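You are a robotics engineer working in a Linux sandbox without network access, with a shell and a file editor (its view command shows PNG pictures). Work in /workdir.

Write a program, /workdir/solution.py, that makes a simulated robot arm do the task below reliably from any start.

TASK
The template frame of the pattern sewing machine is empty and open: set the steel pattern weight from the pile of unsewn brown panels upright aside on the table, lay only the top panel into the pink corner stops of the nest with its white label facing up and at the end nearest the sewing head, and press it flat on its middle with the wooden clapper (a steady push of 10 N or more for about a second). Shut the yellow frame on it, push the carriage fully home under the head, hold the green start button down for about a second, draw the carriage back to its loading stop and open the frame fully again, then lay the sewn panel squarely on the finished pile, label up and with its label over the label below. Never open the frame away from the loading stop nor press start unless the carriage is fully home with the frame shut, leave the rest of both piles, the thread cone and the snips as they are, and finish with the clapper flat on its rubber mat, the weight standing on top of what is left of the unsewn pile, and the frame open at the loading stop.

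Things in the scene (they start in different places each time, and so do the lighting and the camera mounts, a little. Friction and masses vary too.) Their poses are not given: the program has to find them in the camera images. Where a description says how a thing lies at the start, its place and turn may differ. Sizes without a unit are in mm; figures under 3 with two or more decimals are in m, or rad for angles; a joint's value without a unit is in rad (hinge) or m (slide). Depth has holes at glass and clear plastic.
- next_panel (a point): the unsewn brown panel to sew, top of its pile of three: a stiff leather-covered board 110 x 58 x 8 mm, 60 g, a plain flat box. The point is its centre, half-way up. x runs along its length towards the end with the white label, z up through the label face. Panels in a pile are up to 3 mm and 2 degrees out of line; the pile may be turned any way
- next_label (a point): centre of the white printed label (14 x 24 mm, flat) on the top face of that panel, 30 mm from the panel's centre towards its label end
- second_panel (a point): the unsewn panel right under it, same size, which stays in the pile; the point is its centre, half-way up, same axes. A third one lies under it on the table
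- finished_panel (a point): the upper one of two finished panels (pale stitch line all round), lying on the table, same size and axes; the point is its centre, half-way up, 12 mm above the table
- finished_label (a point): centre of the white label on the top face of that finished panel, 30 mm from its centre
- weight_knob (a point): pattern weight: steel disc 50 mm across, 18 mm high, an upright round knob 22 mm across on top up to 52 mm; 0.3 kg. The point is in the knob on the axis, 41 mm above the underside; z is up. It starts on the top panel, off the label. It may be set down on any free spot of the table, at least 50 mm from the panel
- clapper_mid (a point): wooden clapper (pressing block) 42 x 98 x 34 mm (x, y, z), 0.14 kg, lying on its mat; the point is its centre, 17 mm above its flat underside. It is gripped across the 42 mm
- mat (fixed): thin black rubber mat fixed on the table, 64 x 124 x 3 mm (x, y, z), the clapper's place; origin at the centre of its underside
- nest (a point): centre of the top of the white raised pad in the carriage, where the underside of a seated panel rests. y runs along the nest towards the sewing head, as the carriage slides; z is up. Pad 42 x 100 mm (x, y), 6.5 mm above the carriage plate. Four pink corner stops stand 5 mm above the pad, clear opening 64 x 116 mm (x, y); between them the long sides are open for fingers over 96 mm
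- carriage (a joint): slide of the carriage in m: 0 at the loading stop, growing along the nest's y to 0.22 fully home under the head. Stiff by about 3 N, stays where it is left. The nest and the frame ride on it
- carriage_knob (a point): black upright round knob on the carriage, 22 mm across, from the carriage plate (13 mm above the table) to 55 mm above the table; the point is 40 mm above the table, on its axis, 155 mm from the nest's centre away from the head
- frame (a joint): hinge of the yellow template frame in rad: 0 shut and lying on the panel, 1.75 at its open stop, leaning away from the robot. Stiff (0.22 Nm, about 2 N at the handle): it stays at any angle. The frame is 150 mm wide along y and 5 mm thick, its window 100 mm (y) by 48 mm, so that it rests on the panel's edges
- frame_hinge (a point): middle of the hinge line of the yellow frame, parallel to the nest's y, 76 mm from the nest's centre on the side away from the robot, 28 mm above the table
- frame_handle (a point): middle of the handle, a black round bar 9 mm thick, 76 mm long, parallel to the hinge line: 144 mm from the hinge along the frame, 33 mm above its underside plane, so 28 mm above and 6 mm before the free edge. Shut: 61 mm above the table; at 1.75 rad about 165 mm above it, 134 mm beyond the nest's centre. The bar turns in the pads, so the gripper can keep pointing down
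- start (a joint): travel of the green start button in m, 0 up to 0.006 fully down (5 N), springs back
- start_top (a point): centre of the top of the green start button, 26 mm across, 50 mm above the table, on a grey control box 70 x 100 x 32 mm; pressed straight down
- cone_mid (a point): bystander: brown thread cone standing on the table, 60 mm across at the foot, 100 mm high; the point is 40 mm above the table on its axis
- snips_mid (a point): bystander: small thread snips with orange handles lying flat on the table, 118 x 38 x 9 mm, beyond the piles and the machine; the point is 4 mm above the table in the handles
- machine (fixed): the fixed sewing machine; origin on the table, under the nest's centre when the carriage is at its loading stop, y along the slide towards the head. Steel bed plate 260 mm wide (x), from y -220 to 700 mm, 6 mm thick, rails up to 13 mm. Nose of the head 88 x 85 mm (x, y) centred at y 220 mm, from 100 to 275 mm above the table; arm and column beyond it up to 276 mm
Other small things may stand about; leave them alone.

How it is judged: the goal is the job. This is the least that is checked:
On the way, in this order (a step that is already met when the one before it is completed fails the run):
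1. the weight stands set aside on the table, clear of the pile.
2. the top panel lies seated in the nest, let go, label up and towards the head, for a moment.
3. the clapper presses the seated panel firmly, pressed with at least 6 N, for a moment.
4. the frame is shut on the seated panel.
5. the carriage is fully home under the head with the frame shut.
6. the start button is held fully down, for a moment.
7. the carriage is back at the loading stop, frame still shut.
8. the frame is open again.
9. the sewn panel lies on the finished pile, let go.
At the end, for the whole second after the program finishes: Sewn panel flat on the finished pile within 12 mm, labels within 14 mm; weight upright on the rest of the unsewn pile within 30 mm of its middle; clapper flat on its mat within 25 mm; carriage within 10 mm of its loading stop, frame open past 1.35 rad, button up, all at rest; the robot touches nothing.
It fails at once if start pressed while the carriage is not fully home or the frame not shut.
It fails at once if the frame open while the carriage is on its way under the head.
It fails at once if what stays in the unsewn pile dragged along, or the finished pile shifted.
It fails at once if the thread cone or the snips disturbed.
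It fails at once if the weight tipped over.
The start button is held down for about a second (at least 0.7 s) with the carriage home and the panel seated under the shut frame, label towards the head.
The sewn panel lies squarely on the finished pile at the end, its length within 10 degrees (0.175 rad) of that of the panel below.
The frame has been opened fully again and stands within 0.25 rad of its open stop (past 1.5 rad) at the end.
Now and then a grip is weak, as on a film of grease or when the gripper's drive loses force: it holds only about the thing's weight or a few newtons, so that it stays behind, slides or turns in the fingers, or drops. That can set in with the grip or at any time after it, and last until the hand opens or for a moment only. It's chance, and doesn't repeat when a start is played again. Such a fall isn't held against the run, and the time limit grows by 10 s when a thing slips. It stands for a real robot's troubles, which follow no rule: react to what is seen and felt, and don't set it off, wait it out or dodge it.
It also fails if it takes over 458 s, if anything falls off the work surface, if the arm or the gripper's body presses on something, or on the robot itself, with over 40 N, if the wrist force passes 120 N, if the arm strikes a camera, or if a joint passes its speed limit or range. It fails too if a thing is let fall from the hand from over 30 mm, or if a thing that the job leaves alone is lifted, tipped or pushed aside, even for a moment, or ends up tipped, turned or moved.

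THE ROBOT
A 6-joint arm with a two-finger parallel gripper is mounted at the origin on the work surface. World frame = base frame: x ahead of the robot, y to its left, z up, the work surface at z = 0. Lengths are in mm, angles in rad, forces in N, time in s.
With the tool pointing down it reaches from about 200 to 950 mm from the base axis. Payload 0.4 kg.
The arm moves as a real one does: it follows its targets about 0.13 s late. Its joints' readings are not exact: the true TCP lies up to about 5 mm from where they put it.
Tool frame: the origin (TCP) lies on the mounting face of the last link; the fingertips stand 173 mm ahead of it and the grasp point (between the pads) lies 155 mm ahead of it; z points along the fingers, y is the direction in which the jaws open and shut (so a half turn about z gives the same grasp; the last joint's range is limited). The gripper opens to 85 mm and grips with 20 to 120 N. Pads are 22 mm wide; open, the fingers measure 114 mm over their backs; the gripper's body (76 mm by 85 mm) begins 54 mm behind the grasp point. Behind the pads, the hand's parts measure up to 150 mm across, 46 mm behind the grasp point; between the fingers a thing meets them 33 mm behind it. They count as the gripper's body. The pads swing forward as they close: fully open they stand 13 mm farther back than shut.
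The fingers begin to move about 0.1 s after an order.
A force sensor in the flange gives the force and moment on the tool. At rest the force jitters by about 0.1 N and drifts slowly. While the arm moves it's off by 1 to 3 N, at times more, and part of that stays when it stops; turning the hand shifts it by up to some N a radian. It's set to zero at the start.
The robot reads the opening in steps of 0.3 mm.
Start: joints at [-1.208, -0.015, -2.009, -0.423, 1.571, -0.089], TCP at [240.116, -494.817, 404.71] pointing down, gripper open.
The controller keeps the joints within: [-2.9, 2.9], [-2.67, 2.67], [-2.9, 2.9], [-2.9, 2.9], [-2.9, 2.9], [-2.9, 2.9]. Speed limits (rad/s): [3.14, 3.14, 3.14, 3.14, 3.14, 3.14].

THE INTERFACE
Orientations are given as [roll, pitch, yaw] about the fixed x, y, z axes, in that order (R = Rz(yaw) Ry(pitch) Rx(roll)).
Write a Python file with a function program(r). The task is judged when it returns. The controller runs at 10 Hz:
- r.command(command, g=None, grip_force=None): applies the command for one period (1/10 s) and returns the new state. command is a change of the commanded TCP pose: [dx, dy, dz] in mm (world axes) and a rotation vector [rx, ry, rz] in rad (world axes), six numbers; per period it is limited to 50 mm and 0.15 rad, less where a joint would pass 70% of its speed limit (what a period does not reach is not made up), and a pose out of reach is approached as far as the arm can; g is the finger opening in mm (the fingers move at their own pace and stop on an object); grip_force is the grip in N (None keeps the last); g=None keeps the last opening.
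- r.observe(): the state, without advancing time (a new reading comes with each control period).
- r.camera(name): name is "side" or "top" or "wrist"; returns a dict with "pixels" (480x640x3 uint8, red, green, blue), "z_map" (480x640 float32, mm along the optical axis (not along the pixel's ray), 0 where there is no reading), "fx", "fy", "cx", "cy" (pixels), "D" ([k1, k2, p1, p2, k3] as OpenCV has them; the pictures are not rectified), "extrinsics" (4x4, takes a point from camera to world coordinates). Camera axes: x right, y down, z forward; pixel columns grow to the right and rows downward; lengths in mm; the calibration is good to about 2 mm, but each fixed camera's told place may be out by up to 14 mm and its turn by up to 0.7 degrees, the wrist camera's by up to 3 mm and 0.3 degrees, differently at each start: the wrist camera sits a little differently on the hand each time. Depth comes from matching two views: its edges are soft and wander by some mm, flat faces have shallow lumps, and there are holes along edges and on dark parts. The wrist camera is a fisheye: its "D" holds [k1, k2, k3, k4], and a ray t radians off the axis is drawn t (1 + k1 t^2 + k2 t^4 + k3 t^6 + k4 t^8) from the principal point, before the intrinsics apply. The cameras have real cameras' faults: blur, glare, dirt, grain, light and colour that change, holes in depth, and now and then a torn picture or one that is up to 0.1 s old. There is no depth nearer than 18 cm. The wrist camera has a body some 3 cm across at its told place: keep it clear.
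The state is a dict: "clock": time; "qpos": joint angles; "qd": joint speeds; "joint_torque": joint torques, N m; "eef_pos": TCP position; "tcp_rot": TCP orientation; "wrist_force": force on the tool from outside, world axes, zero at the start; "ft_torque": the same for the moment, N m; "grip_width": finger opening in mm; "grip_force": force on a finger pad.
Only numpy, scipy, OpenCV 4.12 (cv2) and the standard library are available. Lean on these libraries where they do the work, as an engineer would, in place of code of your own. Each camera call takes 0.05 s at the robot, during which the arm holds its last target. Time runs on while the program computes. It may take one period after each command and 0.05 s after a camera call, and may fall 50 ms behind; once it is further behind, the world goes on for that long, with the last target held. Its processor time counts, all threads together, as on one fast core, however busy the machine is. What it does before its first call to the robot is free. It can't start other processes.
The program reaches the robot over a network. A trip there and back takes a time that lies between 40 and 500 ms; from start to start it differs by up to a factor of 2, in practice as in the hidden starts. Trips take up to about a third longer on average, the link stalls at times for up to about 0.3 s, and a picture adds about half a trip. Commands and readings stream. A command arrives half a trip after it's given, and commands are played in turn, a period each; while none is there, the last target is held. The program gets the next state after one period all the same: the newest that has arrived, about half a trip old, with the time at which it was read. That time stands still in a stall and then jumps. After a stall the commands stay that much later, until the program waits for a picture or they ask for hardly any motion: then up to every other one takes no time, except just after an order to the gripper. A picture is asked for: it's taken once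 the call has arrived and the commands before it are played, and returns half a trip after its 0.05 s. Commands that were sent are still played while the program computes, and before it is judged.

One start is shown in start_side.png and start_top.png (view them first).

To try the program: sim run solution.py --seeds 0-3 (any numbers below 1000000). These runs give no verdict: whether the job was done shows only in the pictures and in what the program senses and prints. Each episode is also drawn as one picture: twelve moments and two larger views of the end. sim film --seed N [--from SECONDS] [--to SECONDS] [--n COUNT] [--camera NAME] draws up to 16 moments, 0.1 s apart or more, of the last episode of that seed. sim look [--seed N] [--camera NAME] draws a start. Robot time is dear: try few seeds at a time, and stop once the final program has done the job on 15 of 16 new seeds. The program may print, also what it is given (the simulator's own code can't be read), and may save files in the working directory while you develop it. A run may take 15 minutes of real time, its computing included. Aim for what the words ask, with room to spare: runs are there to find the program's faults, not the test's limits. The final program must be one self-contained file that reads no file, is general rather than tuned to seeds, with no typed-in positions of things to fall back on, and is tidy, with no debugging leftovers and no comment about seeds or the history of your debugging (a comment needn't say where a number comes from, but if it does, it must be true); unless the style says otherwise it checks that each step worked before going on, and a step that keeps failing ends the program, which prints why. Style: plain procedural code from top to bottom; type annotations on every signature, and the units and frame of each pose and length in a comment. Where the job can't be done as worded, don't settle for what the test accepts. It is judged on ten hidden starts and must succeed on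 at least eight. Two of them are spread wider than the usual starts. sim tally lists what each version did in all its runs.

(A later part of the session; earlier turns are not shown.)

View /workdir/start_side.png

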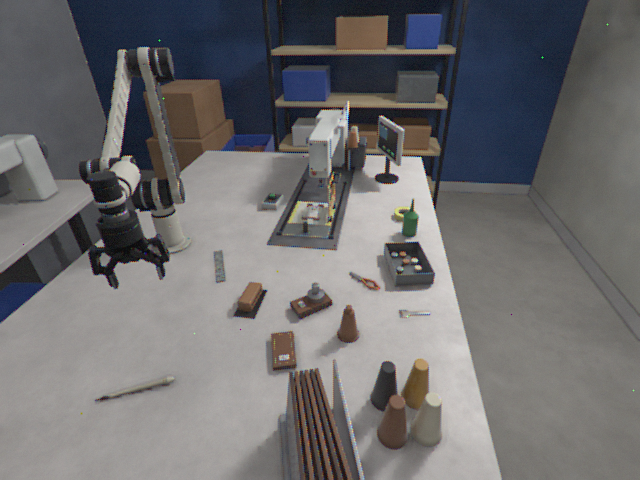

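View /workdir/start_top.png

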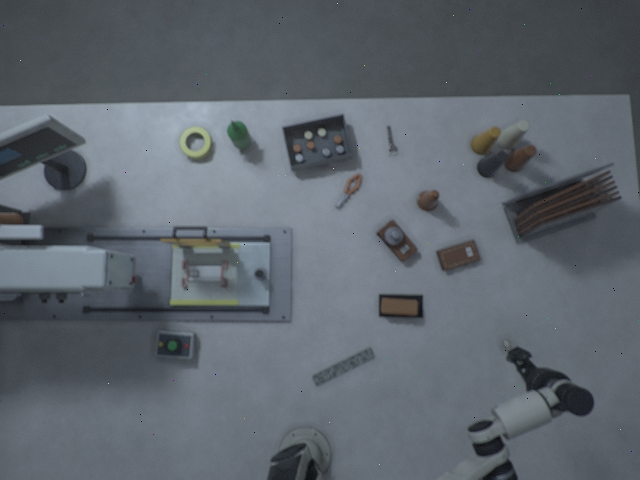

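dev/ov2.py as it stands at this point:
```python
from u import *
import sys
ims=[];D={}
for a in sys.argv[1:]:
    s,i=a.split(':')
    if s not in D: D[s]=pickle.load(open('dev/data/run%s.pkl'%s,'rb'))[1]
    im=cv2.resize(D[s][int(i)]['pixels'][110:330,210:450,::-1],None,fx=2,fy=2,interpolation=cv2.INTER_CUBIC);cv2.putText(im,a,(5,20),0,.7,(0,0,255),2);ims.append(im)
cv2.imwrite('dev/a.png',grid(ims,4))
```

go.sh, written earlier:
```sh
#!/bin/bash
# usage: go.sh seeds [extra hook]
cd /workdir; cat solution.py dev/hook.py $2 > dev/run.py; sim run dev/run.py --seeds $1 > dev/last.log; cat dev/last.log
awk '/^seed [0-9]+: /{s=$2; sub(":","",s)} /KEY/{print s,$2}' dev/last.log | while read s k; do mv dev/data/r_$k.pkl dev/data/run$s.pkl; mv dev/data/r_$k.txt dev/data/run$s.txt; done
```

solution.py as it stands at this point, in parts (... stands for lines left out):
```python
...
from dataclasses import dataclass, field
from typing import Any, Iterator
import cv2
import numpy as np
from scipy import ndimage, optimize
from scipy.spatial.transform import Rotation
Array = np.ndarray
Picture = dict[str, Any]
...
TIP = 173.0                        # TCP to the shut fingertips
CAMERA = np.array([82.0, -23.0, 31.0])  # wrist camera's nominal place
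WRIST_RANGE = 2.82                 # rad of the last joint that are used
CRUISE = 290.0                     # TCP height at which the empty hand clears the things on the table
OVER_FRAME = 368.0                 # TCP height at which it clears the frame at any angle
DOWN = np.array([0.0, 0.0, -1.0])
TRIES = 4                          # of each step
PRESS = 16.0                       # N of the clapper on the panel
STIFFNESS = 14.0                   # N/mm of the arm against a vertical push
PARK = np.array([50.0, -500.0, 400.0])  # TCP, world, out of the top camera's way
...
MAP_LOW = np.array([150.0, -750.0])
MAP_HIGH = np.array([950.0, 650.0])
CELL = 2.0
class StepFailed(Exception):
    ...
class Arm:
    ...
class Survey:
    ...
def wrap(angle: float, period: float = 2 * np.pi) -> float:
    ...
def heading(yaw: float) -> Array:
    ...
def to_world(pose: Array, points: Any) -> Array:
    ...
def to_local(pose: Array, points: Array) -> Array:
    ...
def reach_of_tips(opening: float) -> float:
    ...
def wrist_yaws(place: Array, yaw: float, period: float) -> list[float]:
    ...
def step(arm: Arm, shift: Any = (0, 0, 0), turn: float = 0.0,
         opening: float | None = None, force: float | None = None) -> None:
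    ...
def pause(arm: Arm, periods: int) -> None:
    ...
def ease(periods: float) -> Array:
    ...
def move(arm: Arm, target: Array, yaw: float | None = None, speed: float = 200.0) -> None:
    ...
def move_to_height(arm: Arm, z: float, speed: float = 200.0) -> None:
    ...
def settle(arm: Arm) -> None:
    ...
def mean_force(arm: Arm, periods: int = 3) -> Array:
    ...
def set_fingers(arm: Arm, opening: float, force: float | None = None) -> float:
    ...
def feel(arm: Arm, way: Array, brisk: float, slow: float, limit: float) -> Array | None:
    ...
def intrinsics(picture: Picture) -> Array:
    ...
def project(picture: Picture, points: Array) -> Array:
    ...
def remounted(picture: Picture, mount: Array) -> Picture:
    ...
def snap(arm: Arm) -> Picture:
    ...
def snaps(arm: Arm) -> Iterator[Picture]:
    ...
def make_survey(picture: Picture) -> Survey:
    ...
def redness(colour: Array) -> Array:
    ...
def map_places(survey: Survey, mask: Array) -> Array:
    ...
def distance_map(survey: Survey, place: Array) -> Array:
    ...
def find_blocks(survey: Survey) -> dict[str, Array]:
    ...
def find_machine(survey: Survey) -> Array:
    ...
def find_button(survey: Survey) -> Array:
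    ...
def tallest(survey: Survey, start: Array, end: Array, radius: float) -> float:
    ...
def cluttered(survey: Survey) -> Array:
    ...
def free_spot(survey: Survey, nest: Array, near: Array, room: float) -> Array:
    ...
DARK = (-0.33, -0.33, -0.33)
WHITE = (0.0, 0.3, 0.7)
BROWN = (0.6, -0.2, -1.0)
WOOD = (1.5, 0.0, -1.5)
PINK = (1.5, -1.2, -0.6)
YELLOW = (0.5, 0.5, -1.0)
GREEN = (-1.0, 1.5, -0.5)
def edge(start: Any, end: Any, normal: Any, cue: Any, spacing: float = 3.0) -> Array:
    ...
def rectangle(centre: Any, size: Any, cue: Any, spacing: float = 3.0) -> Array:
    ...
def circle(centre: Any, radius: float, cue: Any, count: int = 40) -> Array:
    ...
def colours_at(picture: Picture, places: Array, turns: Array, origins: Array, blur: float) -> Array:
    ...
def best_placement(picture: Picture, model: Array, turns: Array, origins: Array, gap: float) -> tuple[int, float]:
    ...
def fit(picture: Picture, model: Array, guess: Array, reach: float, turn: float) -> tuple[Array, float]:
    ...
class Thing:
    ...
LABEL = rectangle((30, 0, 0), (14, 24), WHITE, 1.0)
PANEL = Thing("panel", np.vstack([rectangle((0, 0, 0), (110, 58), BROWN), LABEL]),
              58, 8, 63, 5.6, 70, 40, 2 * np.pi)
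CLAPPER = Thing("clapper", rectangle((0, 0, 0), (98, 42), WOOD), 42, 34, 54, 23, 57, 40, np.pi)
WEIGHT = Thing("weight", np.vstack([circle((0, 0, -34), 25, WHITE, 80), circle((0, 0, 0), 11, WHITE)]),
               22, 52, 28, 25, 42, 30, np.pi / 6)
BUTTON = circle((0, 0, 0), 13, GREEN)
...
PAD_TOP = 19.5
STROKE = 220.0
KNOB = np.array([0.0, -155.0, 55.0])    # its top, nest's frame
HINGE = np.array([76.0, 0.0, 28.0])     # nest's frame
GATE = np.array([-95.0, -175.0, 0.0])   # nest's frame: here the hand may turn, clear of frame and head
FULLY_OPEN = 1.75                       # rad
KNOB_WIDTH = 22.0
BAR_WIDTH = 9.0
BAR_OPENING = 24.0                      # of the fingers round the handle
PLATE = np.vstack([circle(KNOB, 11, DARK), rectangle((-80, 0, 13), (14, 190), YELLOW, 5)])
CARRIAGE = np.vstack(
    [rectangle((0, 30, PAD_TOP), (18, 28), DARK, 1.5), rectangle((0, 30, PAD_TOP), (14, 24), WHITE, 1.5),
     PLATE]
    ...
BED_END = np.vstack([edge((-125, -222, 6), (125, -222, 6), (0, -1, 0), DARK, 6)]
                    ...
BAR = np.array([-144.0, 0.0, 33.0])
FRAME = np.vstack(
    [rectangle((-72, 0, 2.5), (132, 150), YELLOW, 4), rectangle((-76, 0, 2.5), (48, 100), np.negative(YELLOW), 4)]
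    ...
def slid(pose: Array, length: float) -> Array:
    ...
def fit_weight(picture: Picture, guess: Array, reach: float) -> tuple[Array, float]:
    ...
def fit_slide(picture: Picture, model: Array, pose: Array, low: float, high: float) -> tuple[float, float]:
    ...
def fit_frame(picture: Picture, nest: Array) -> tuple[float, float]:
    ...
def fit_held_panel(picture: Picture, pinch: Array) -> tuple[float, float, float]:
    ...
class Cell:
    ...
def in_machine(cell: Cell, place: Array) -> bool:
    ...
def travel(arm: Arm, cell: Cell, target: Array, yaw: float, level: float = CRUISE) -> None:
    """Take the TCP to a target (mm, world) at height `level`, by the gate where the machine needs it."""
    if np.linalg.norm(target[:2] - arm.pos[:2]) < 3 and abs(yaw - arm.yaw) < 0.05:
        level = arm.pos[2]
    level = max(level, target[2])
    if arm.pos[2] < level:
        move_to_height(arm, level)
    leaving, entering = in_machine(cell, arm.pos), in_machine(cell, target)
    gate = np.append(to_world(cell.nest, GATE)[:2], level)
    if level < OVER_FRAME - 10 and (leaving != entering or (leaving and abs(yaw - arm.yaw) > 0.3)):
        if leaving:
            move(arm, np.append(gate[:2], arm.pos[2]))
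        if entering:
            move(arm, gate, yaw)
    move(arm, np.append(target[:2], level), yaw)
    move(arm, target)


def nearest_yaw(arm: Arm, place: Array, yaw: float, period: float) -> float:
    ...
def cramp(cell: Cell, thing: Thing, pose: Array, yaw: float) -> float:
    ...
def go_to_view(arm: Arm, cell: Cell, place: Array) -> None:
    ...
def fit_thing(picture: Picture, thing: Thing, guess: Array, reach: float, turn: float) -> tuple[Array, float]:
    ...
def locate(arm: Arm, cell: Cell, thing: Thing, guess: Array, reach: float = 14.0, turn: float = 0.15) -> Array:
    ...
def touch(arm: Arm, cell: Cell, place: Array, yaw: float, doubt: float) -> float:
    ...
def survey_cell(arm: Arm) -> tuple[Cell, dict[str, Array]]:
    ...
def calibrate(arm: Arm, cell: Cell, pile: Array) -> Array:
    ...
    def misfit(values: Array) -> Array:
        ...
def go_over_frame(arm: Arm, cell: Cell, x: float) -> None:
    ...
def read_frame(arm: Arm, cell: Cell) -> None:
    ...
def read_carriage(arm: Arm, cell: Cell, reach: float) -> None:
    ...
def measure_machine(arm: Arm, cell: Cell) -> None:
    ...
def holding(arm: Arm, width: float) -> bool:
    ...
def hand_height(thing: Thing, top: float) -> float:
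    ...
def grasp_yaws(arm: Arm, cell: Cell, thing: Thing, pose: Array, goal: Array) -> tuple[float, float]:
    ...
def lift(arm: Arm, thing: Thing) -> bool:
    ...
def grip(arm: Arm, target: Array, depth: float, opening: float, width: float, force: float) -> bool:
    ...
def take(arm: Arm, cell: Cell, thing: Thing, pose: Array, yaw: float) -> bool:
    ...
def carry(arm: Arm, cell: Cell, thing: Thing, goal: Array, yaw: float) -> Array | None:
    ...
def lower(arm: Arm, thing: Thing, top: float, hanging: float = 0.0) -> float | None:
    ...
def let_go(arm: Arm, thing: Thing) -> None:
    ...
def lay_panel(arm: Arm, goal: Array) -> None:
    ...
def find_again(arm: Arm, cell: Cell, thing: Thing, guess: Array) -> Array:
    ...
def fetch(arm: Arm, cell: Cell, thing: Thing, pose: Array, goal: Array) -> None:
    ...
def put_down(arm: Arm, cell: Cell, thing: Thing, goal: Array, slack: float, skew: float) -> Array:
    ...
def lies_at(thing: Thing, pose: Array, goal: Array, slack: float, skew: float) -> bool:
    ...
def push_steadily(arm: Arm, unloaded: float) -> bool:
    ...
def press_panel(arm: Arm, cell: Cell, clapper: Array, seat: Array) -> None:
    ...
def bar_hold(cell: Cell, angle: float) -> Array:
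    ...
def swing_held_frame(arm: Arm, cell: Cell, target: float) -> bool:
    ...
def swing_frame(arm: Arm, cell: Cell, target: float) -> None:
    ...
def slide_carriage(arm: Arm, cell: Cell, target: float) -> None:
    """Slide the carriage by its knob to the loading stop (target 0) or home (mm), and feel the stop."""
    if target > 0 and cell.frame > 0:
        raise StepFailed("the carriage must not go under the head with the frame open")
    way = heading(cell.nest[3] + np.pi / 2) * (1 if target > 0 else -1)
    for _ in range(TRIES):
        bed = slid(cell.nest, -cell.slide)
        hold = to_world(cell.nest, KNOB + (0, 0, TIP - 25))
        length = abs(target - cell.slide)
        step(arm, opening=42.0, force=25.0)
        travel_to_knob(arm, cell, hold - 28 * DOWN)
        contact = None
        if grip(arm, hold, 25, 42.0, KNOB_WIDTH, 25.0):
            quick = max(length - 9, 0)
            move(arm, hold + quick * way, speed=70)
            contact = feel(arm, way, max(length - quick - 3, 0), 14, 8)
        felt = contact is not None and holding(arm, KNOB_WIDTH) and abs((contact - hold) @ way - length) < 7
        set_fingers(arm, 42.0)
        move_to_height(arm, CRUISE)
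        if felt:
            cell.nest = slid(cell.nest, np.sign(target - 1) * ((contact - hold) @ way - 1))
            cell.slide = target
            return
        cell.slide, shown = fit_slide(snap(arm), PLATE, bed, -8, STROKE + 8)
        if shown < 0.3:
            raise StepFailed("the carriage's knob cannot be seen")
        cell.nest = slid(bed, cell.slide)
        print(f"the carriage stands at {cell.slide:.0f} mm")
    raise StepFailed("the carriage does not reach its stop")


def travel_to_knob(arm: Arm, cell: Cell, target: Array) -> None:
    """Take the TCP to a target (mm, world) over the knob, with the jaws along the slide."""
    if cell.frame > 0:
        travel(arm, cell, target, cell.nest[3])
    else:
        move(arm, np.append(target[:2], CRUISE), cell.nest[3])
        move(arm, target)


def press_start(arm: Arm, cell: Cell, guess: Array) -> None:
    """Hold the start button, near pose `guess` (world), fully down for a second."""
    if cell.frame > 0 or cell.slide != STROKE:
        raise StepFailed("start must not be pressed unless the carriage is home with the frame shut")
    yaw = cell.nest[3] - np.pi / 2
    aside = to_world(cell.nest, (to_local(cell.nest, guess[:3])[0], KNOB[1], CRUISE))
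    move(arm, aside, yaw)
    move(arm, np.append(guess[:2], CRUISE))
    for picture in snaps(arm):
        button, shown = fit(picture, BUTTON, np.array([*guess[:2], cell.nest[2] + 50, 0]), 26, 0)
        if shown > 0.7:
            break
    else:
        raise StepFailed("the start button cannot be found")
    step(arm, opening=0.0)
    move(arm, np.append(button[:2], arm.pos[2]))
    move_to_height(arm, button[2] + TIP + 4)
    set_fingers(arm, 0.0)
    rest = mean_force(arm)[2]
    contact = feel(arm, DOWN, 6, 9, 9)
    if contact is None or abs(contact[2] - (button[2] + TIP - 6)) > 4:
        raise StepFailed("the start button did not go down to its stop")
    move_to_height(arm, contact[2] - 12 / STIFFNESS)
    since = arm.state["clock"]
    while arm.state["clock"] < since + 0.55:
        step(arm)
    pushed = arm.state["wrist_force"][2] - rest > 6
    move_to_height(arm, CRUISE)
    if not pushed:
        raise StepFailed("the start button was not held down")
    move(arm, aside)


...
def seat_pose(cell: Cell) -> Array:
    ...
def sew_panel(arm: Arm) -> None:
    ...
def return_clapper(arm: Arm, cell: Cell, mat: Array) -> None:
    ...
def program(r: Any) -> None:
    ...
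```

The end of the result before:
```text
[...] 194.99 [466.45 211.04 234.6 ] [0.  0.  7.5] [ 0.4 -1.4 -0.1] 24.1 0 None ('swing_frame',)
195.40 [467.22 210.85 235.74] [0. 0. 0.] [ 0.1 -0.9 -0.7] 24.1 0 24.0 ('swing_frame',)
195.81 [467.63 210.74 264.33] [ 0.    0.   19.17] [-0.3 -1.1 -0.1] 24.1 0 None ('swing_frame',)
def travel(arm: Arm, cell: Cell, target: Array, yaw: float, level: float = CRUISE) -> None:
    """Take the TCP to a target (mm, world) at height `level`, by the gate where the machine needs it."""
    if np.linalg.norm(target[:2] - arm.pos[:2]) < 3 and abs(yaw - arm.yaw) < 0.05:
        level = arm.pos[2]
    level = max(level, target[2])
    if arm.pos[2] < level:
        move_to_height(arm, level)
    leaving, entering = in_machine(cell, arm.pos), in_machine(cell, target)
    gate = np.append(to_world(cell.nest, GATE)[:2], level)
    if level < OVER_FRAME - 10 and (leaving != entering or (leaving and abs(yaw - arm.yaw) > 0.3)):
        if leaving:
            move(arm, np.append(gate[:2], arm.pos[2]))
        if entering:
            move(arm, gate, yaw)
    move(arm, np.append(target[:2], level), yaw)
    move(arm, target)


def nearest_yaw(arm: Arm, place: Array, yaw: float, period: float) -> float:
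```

```bash
cd /workdir; python3 - <<'E'
exec(open('dev/ed.py').read())
rep('''    level = max(level, target[2])
    if arm.pos[2] < level:
        move_to_height(arm, level)
    leaving, entering = in_machine(cell, arm.pos), in_machine(cell, target)
''','''    leaving, entering = in_machine(cell, arm.pos), in_machine(cell, target)
    level = max(level, target[2], arm.pos[2] * entering)
    if arm.pos[2] < level:
        move_to_height(arm, level)
''')
body("def travel_to_knob(","def press_start(","")
rep('''        travel_to_knob(arm, cell, hold - 28 * DOWN)
''','''        move(arm, np.append(hold[:2], max(arm.pos[2], CRUISE)), cell.nest[3])
        move(arm, hold - 28 * DOWN)
''')
save()
E
cat > dev/fault.py <<'E'

# ---- development fault injection: let go of things on the way, once each
_F={'n':0,'done':set(),'open':0,'carry':0,'prev':False,'w':0}
def _fault(c,g,f):
    if _F['open']>0:
        _F['open']-=1
        return c,(0.0 if _F['open']==0 else None),f
    inc='carry' in _STACK
    if inc and not _F['prev']: _F['carry']+=1;_F['n']=0
    _F['prev']=inc
    if inc:
        _F['n']+=1
        key=int(abs(_PICS[0]['extrinsics'][0,3])*1000)
        plan=_PLANS[key%len(_PLANS)] if key%100000 not in _BY else _BY[key%100000]
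        if (_F['carry'],_F['n']) in plan:
            print('INJECT',_F['carry'],_LOG[-1][0]['clock'],_LOG[-1][0]['eef_pos']);_F['open']=3
            return c,_LOG[-1][0]['grip_width']+8,f
    return c,g,f
_PLANS=[[]]
# seeds 8, 10, 12: (which carry, period)
_BY={65386:[(1,7),(3,20)],71023:[(3,16),(6,14)],48983:[(2,36),(5,8)]}
E
time dev/go.sh 7,8,10,12 dev/fault.py
```

```text
seed 7: ran (211.26 s, 1.27 s of it while the program computed)
  peaks (forces smoothed over 0.04 s; joint_speed as a share of its limit): {'wrist_N': 19.32, 'joint_speed': 0.58}
  printed:
    weight set aside
    the panel stayed behind
    panel seated
    panel pressed
    the frame stands at 1.65 rad
    the frame stands at 1.65 rad
    the frame stands at 1.66 rad
    the frame stands at 1.65 rad
    Given up: the frame cannot be shut.
    KEY 24241
seed 8: ran (157.58 s, 5.69 s of it while the program computed)
  peaks (forces smoothed over 0.04 s; joint_speed as a share of its limit): {'wrist_N': 18.79, 'joint_speed': 0.54}
  printed:
    INJECT 1 39.1917 [ 374.37839333 -348.32529388  256.33398474]
    the weight was dropped
    weight set aside
    INJECT 3 136.5667 [ 366.72786566 -318.67665949  234.21086441]
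    the panel was dropped
    Given up: the panel cannot be found.
    KEY 65386
seed 10: ran (209.32 s, 1.08 s of it while the program computed)
  peaks (forces smoothed over 0.04 s; joint_speed as a share of its limit): {'wrist_N': 25.03, 'joint_speed': 0.55}
  printed:
    weight set aside
    panel seated
    INJECT 3 119.25 [469.57788955 -91.14852568 256.96903267]
    the clapper was dropped
    panel pressed
    the frame stands at 1.66 rad
    the frame stands at 1.66 rad
    the frame stands at 1.66 rad
    the frame stands at 1.66 rad
    Given up: the frame cannot be shut.
    KEY 71023
seed 12: ran (145.8 s, 2.67 s of it while the program computed)
  peaks (forces smoothed over 0.04 s; joint_speed as a share of its limit): {'wrist_N': 100.22, 'joint_speed': 0.62}
  printed:
    weight set aside
    INJECT 2 86.025 [370.60948179  89.08966625 235.63283631]
    the panel was dropped
    the panel stayed behind
    the panel stayed behind
    the panel stayed behind
    Given up: the panel keeps slipping.
    KEY 48983
seed 7 drawn, picture: /workdir/pics/film_39_7.png
seed 8 drawn, picture: /workdir/pics/film_39_8.png
seed 10 drawn, picture: /workdir/pics/film_39_10.png
seed 12 drawn, picture: /workdir/pics/film_39_12.png
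4 run

real	4m47.749s
user	0m0.069s
sys	0m0.029s
```

```bash
cd /workdir; for s in 7 10; do echo; grep -E "fit_frame|fit_slide|swing" dev/data/run$s.txt; done; tail -n 5 dev/data/run7.txt; echo;awk -F- '$1>30' dev/data/run8.txt | grep -v feel; echo; awk -F- '$1>80' dev/data/run12.txt;  awk -F- '$1>115 && $1<150' dev/data/run10.txt; python3 dev/ov2.py 7:-2 10:-2 8:-5 8:-2 12:-7 12:-6 12:-4 12:-2
```

View /workdir/dev/a.png

```text

  52.8-  52.8 p8   fit_slide([530.57 231.26  -2.41  -0.06],-70,8) -> (-25.000, 0.827)
  55.8-  55.8 p9   fit_slide([530.57 231.26  -2.41  -0.06],-12,12) -> (-1.000, 0.942)
  55.8-  55.8 p9   fit_frame([530.51 230.26  -2.41  -0.06]) -> (1.506, 0.845)
  76.1-  81.1 p9     swing_held_frame(1.750) -> True dFz12 dF13 w8.0
  85.6-  85.6 p10     fit_slide([529.13 205.87  -2.41  -0.06],-12,12) -> (2.000, 0.933)
  85.6-  85.6 p10     fit_frame([529.24 207.87  -2.41  -0.06]) -> (1.666, 0.898)
  55.8-  85.6 p10   swing_frame(1.750) -> None dFz16 dF22 w24.1
  93.2-  93.2 p11   fit_slide([530.04 209.67  -2.34  -0.05],-70,8) -> (-4.000, 0.812)
 174.6- 174.6 p18 fit_slide([530.04 209.67  -2.34  -0.05],-12,12) -> (-1.000, 0.933)
 174.6- 174.6 p18 fit_frame([529.99 208.67  -2.34  -0.05]) -> (1.654, 0.922)
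 183.2- 183.2 p19   fit_slide([529.99 208.67  -2.34  -0.05],-12,12) -> (2.500, 0.933)
 183.2- 183.2 p19   fit_frame([530.13 211.17  -2.34  -0.05]) -> (1.654, 0.910)
 191.7- 191.7 p20   fit_slide([530.13 211.17  -2.34  -0.05],-12,12) -> (1.500, 0.933)
 191.7- 191.7 p20   fit_frame([530.21 212.66  -2.34  -0.05]) -> (1.654, 0.925)
 200.6- 200.6 p21   fit_slide([530.21 212.66  -2.34  -0.05],-12,12) -> (2.500, 0.933)
 200.6- 200.6 p21   fit_frame([530.34 215.16  -2.34  -0.05]) -> (1.658, 0.904)
 209.2- 209.2 p22   fit_slide([530.34 215.16  -2.34  -0.05],-12,12) -> (2.500, 0.933)
 209.2- 209.2 p22   fit_frame([530.48 217.66  -2.34  -0.05]) -> (1.654, 0.910)

  53.8-  53.8 p9   fit_slide([550.15 204.29  -2.37  -0.07],-70,8) -> (-4.000, 0.865)
  56.5-  56.5 p10   fit_slide([550.15 204.29  -2.37  -0.07],-12,12) -> (-0.500, 1.000)
  56.5-  56.5 p10   fit_frame([550.11 203.79  -2.37  -0.07]) -> (1.490, 1.000)
  62.6-  66.5 p10     swing_held_frame(1.750) -> True dFz13 dF13 w8.0
  71.0-  71.0 p11     fit_slide([550.11 203.79  -2.37  -0.07],-12,12) -> (3.500, 1.000)
  71.0-  71.0 p11     fit_frame([550.38 207.28  -2.37  -0.07]) -> (1.666, 0.991)
  56.5-  71.0 p11   swing_frame(1.750) -> None dFz13 dF17 w24.1
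  78.7-  78.7 p12   fit_slide([550.78 209.88  -2.38  -0.07],-70,8) -> (-9.000, 0.887)
 173.7- 173.7 p21 fit_slide([550.78 209.88  -2.38  -0.07],-12,12) -> (-2.000, 1.000)
 173.7- 173.7 p21 fit_frame([550.63 207.89  -2.38  -0.07]) -> (1.662, 0.994)
 182.1- 182.1 p22   fit_slide([550.63 207.89  -2.38  -0.07],-12,12) -> (3.000, 1.000)
 182.1- 182.1 p22   fit_frame([550.85 210.88  -2.38  -0.07]) -> (1.662, 0.997)
 190.5- 190.5 p23   fit_slide([550.85 210.88  -2.38  -0.07],-12,12) -> (3.000, 1.000)
 190.5- 190.5 p23   fit_frame([551.06 213.87  -2.38  -0.07]) -> (1.662, 1.000)
 198.9- 198.9 p24   fit_slide([551.06 213.87  -2.38  -0.07],-12,12) -> (2.500, 1.000)
 198.9- 198.9 p24   fit_frame([551.24 216.37  -2.38  -0.07]) -> (1.662, 0.994)
 207.3- 207.3 p25   fit_slide([551.24 216.37  -2.38  -0.07],-12,12) -> (2.500, 1.000)
 207.3- 207.3 p25   fit_frame([551.42 218.86  -2.38  -0.07]) -> (1.662, 1.000)
 200.6- 200.6 p21   fit_slide([530.21 212.66  -2.34  -0.05],-12,12) -> (2.500, 0.933)
 200.6- 200.6 p21   fit_frame([530.34 215.16  -2.34  -0.05]) -> (1.658, 0.904)
 203.1- 205.6 p21   feel([ 0.  0. -1.],13.000,0,6) -> [651.52 208.78 337.89] dFz9 dF12 w24.1
 209.2- 209.2 p22   fit_slide([530.34 215.16  -2.34  -0.05],-12,12) -> (2.500, 0.933)
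 209.2- 209.2 p22   fit_frame([530.48 217.66  -2.34  -0.05]) -> (1.654, 0.910)

  31.7-  31.7 p6   fit_weight([ 374.14 -348.35   73.54    1.28],14.000) -> ([ 374.47 -348.38   73.54    1.28], 1.000)
  31.7-  38.6 p6 take(weight,[ 374.47 -348.38   73.54    1.28],-0.819) -> True dFz5 dF6 w20.9
  38.6-  40.4 p6 carry(weight,[ 478.94 -401.6    49.54    0.  ],-1.047) -> [ 472.81 -400.13  264.59   -1.04] dFz5 dF5 w0.0
  43.7-  43.7 p7     fit_weight([ 472.81 -400.13   57.      1.06],44) -> ([ 432.71 -381.62   57.      1.06], 0.168)
  45.8-  45.8 p8     fit_weight([ 472.81 -400.13   57.      1.06],59) -> ([ 421.15 -394.89   57.      1.06], 1.000)
  48.4-  48.4 p9     fit_weight([ 421.15 -394.89   57.      1.06],14.000) -> ([ 420.23 -395.56   57.      1.06], 1.000)
  41.8-  48.4 p9   locate(weight,[ 472.81 -400.13   57.      1.06],44,0.800) -> [ 420.23 -395.56   57.      1.06] dFz1 dF3 w42.0
  48.4-  53.8 p9   touch([ 420.23 -395.56   52.83],-0.755,10.826) -> 49.520 dFz8 dF9 w0.0
  56.3-  56.3 p10     fit_weight([ 420.23 -395.56   49.52    1.06],14.000) -> ([ 419.4  -395.91   49.52    1.06], 1.000)
  53.9-  56.3 p10   locate(weight,[ 420.23 -395.56   49.52    1.06]) -> [ 419.4  -395.91   49.52    1.06] dFz2 dF2 w42.0
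  41.8-  56.3 p10 find_again(weight,[ 472.81 -400.13   57.      1.06]) -> [ 419.4  -395.91   49.52    1.06] dFz8 dF9 w42.0
  56.3-  63.3 p10 take(weight,[ 419.4  -395.91   49.52    1.06],-0.512) -> True dFz5 dF5 w20.9
  63.3-  65.2 p10 carry(weight,[ 478.94 -401.6    49.54    0.  ],-0.524) -> None dFz5 dF2 w20.9
  65.2-  71.5 p10   lower(weight,49.536) -> -0.035 dFz4 dF7 w20.9
  74.2-  74.2 p11   fit_weight([ 478.94 -401.6    49.54    0.  ],14) -> ([ 480.09 -401.96   49.54    0.  ], 1.000)
  65.2-  74.2 p11 put_down(weight,[ 478.94 -401.6    49.54    0.  ],15,3.142) -> [ 480.09 -401.96   49.54    0.  ] dFz7 dF10 w42.0
  79.5-  79.5 p12   fit([446.94 282.4   -2.46   0.07],24,0.096) -> ([441.94 276.8   -2.46   0.05], 0.866)
  79.5-  79.5 p12   fit_slide([441.94 276.8   -2.46   0.05],-70,8) -> (-10.500, 0.707)
  82.5-  82.5 p13   fit_slide([441.94 276.8   -2.46   0.05],-12,12) -> (-1.500, 0.958)
  82.5-  82.5 p13   fit_frame([442.02 275.3   -2.46   0.05]) -> (1.526, 1.000)
  82.5-  95.9 p13     slide_carriage(0.000) -> None dFz13 dF13 w42.0
 102.8- 106.8 p13     swing_held_frame(1.750) -> True dFz13 dF13 w8.0
 111.2- 111.2 p14     fit_slide([442.33 269.31  -2.46   0.05],-12,12) -> (1.500, 0.950)
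 111.2- 111.2 p14     fit_frame([442.26 270.81  -2.46   0.05]) -> (1.666, 1.000)
  82.5- 111.2 p14   swing_frame(1.750) -> None dFz15 dF19 w24.1
 111.2- 117.4 p14   touch([442.26 270.81  17.04],-1.519,5) -> 17.177 dFz13 dF15 w0.0
 119.2- 119.2 p15   fit([442.26 270.81  -2.32   0.05],6,0.024) -> ([443.06 274.21  -2.32   0.05], 0.866)
 119.2- 119.2 p15   fit_slide([443.06 274.21  -2.32   0.05],-70,8) -> (-2.000, 0.639)
  74.2- 119.2 p15 measure_machine() -> None dFz15 dF21 w70.0
 124.2- 124.2 p16   fit([ 366.81 -371.34   21.54    1.28],14.000,0.150) -> ([ 367.81 -370.14   21.54    1.28], 0.586)
 124.2- 124.2 p16   fit([ 366.81 -371.34   21.54    4.42],14.000,0.150) -> ([ 367.61 -370.34   21.54    4.42], 0.989)
 119.2- 124.2 p16 locate(panel,[ 366.81 -371.34   21.54    1.28]) -> [ 367.61 -370.34   21.54    4.42] dFz2 dF4 w70.0
 124.2- 129.8 p16 touch([ 367.61 -370.34   21.54    4.42],-1.866,4) -> 21.670 dFz9 dF12 w0.0
 129.8- 134.7 p16 take(panel,[ 367.61 -370.34   21.67    4.42],-1.866) -> True dFz9 dF11 w56.3
 134.7- 141.1 p16 carry(panel,[443.06 274.21  25.18   1.63],1.625) -> [ 364.31 -186.93  234.76   -0.48] dFz2 dF12 w0.0
 147.4- 147.4 p17     fit([ 364.31 -186.93   13.      5.8 ],44,0.800) -> ([ 397.51 -192.13   13.      6.32], 0.194)
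 147.4- 147.4 p17     fit([ 364.31 -186.93   13.      8.94],44,0.800) -> ([ 358.51 -229.93   13.      9.49], 0.285)
 149.4- 149.4 p18     fit([ 364.31 -186.93   13.      5.8 ],59,1.600) -> ([ 378.31 -206.93   13.      4.32], 0.591)
 149.4- 149.4 p18     fit([ 364.31 -186.93   13.      8.94],59,1.600) -> ([ 383.91 -193.13   13.      7.48], 0.575)
 151.9- 151.9 p19     fit([ 364.31 -186.93   13.      5.8 ],64,1.600) -> ([ 368.11 -247.93   13.      4.38], 0.371)
 151.9- 151.9 p19     fit([ 364.31 -186.93   13.      8.94],64,1.600) -> ([ 381.91 -192.93   13.      7.46], 0.527)
 154.4- 154.4 p20     fit([ 364.31 -186.93   13.      5.8 ],64,1.600) -> ([ 361.31 -256.13   13.      4.51], 0.409)
 154.4- 154.4 p20     fit([ 364.31 -186.93   13.      8.94],64,1.600) -> ([ 387.31 -195.53   13.      7.59], 0.495)

  82.5-  87.9 p11 carry(panel,[457.09 281.93  25.21   1.5 ],-1.641) -> [385.74 168.21 233.93  -1.64] dFz2 dF5 w0.0
  91.8-  91.8 p12     fit([385.74 168.21  13.     1.5 ],44,0.800) -> ([351.94 122.61  13.     2.17], 0.371)
  91.8-  91.8 p12     fit([385.74 168.21  13.     4.64],44,0.800) -> ([342.94 174.21  13.     4.45], 0.731)
  93.7-  93.7 p13     fit([385.74 168.21  13.     1.5 ],59,1.600) -> ([326.74 116.61  13.     1.26], 0.962)
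  93.7-  93.7 p13     fit([385.74 168.21  13.     4.64],59,1.600) -> ([342.94 174.21  13.     4.46], 0.769)
  98.6-  98.6 p14     fit([326.74 116.61  13.     1.26],14.000,0.150) -> ([326.94 116.81  13.     1.24], 0.946)
  98.6-  98.6 p14     fit([326.74 116.61  13.     4.4 ],14.000,0.150) -> ([327.54 118.61  13.     4.38], 0.586)
  89.6-  98.6 p14   locate(panel,[385.74 168.21  13.     1.5 ],44,0.800) -> [326.94 116.81  13.     1.24] dFz1 dF3 w70.0
 100.3- 104.4 p14     feel([ 0.  0. -1.],43.109,17.000,2.500) -> [327.14 117.07 187.76] dFz10 dF9 w-0.0
  98.6- 104.7 p14   touch([326.94 116.81  15.78],0.343,17.777) -> 14.763 dFz27 dF30 w-0.0
 107.5- 107.5 p15     fit([326.94 116.81  14.76   1.24],14.000,0.150) -> ([326.94 118.01  14.76   1.24], 0.957)
 107.5- 107.5 p15     fit([326.94 116.81  14.76   4.38],14.000,0.150) -> ([327.14 119.81  14.76   4.37], 0.581)
 104.8- 107.5 p15   locate(panel,[326.94 116.81  14.76   1.24]) -> [326.94 118.01  14.76   1.24] dFz9 dF9 w70.0
  89.6- 107.5 p15 find_again(panel,[385.74 168.21  13.     1.5 ]) -> [326.94 118.01  14.76   1.24] dFz27 dF29 w70.0
 109.7- 112.1 p15   feel([ 0.  0. -1.],8.600,0,6) -> None dFz1 dF1 w70.0
 107.5- 113.4 p15 take(panel,[326.94 118.01  14.76   1.24],1.241) -> False dFz36 dF38 w37.8
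 117.3- 117.3 p16   fit([326.94 118.01  14.76   1.24],14.000,0.150) -> ([309.94 125.01  14.76   1.37], 0.957)
 117.3- 117.3 p16   fit([326.94 118.01  14.76   4.38],14.000,0.150) -> ([310.74 127.21  14.76   4.49], 0.591)
 118.9- 118.9 p17   fit([309.94 125.01  14.76   1.37],14.000,0.150) -> ([309.34 125.01  14.76   1.36], 0.925)
 118.9- 118.9 p17   fit([309.94 125.01  14.76   4.51],14.000,0.150) -> ([310.34 127.41  14.76   4.48], 0.575)
 115.0- 118.9 p17 locate(panel,[326.94 118.01  14.76   1.24]) -> [309.34 125.01  14.76   1.36] dFz2 dF2 w70.0
 121.2- 123.5 p17   feel([ 0.  0. -1.],8.600,0,6) -> None dFz1 dF3 w70.0
 118.9- 124.7 p17 take(panel,[309.34 125.01  14.76   1.36],1.359) -> False dFz28 dF29 w28.0
 128.9- 128.9 p18   fit([309.34 125.01  14.76   1.36],14.000,0.150) -> ([292.34 128.61  14.76   1.4 ], 0.608)
 128.9- 128.9 p18   fit([309.34 125.01  14.76   4.5 ],14.000,0.150) -> ([292.34 131.41  14.76   4.53], 0.414)
 130.7- 130.7 p19   fit([309.34 125.01  14.76   1.36],29.000,0.300) -> ([286.94 128.61  14.76   1.48], 1.000)
 130.7- 130.7 p19   fit([309.34 125.01  14.76   4.5 ],29.000,0.300) -> ([287.34 131.41  14.76   4.62], 0.591)
 132.8- 132.8 p20   fit([286.94 128.61  14.76   1.48],14.000,0.150) -> ([286.94 129.01  14.76   1.48], 1.000)
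 132.8- 132.8 p20   fit([286.94 128.61  14.76   4.63],14.000,0.150) -> ([287.34 132.01  14.76   4.62], 0.586)
 126.4- 132.8 p20 locate(panel,[309.34 125.01  14.76   1.36]) -> [286.94 129.01  14.76   1.48] dFz1 dF3 w70.0
 135.2- 137.8 p20   feel([ 0.  0. -1.],8.600,0,6) -> None dFz1 dF2 w70.0
 132.8- 139.3 p20 take(panel,[286.94 129.01  14.76   1.48],1.484) -> False dFz92 dF109 w23.8
 143.6- 143.6 p21   fit([286.94 129.01  14.76   1.48],14.000,0.150) -> ([288.34 130.61  14.76   1.49], 1.000)
 143.6- 143.6 p21   fit([286.94 129.01  14.76   4.63],14.000,0.150) -> ([288.54 133.21  14.76   4.64], 0.591)
 141.0- 143.6 p21 locate(panel,[286.94 129.01  14.76   1.48]) -> [288.34 130.61  14.76   1.49] dFz1 dF3 w70.0
 117.7- 121.1 p16   carry(clapper,[551.78 209.28  59.12   1.49],-1.650) -> [454.06  58.19 256.47  -1.65] dFz3 dF3 w0.0
 126.9- 126.9 p17       fit([454.06  58.19  39.     1.49],44,0.800) -> ([403.06  56.99  39.     1.12], 1.000)
 128.6- 128.6 p18       fit([403.06  56.99  39.     1.12],14.000,0.150) -> ([399.06  57.59  39.     1.11], 1.000)
 122.5- 128.6 p18     locate(clapper,[454.06  58.19  39.     1.49],44,0.800) -> [399.06  57.59  39.     1.11] dFz2 dF6 w56.9
 130.3- 133.5 p18       feel([ 0.  0. -1.],26.386,17.000,2.500) -> [399.49  57.68 210.28] dFz8 dF8 w-0.0
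 128.6- 133.8 p18     touch([399.06  57.59  37.6 ],0.143,13.597) -> 37.285 dFz25 dF25 w0.0
 136.4- 136.4 p19       fit([399.06  57.59  37.28   1.11],14.000,0.150) -> ([398.66  57.39  37.28   1.11], 1.000)
 133.9- 136.4 p19     locate(clapper,[399.06  57.59  37.28   1.11]) -> [398.66  57.39  37.28   1.11] dFz2 dF3 w56.9
 122.5- 136.4 p19   find_again(clapper,[454.06  58.19  39.     1.49]) -> [398.66  57.39  37.28   1.11] dFz25 dF28 w56.9
 138.6- 140.8 p19     feel([ 0.  0. -1.],11.000,0,6) -> None dFz1 dF1 w56.9
 136.4- 143.7 p19   take(clapper,[398.66  57.39  37.28   1.11],1.110) -> True dFz6 dF6 w42.3
 143.7- 146.4 p19   carry(clapper,[551.78 209.28  59.12   1.49],1.492) -> None dFz2 dF2 w42.3
 147.0- 151.2 p19     feel([ 0.  0. -1.],24.000,7,4.000) -> [552.33 209.45 211.35] dFz7 dF8 w42.3
 146.7- 151.2 p19   lower(clapper,59.122) -> 3.833 dFz7 dF8 w42.3
```

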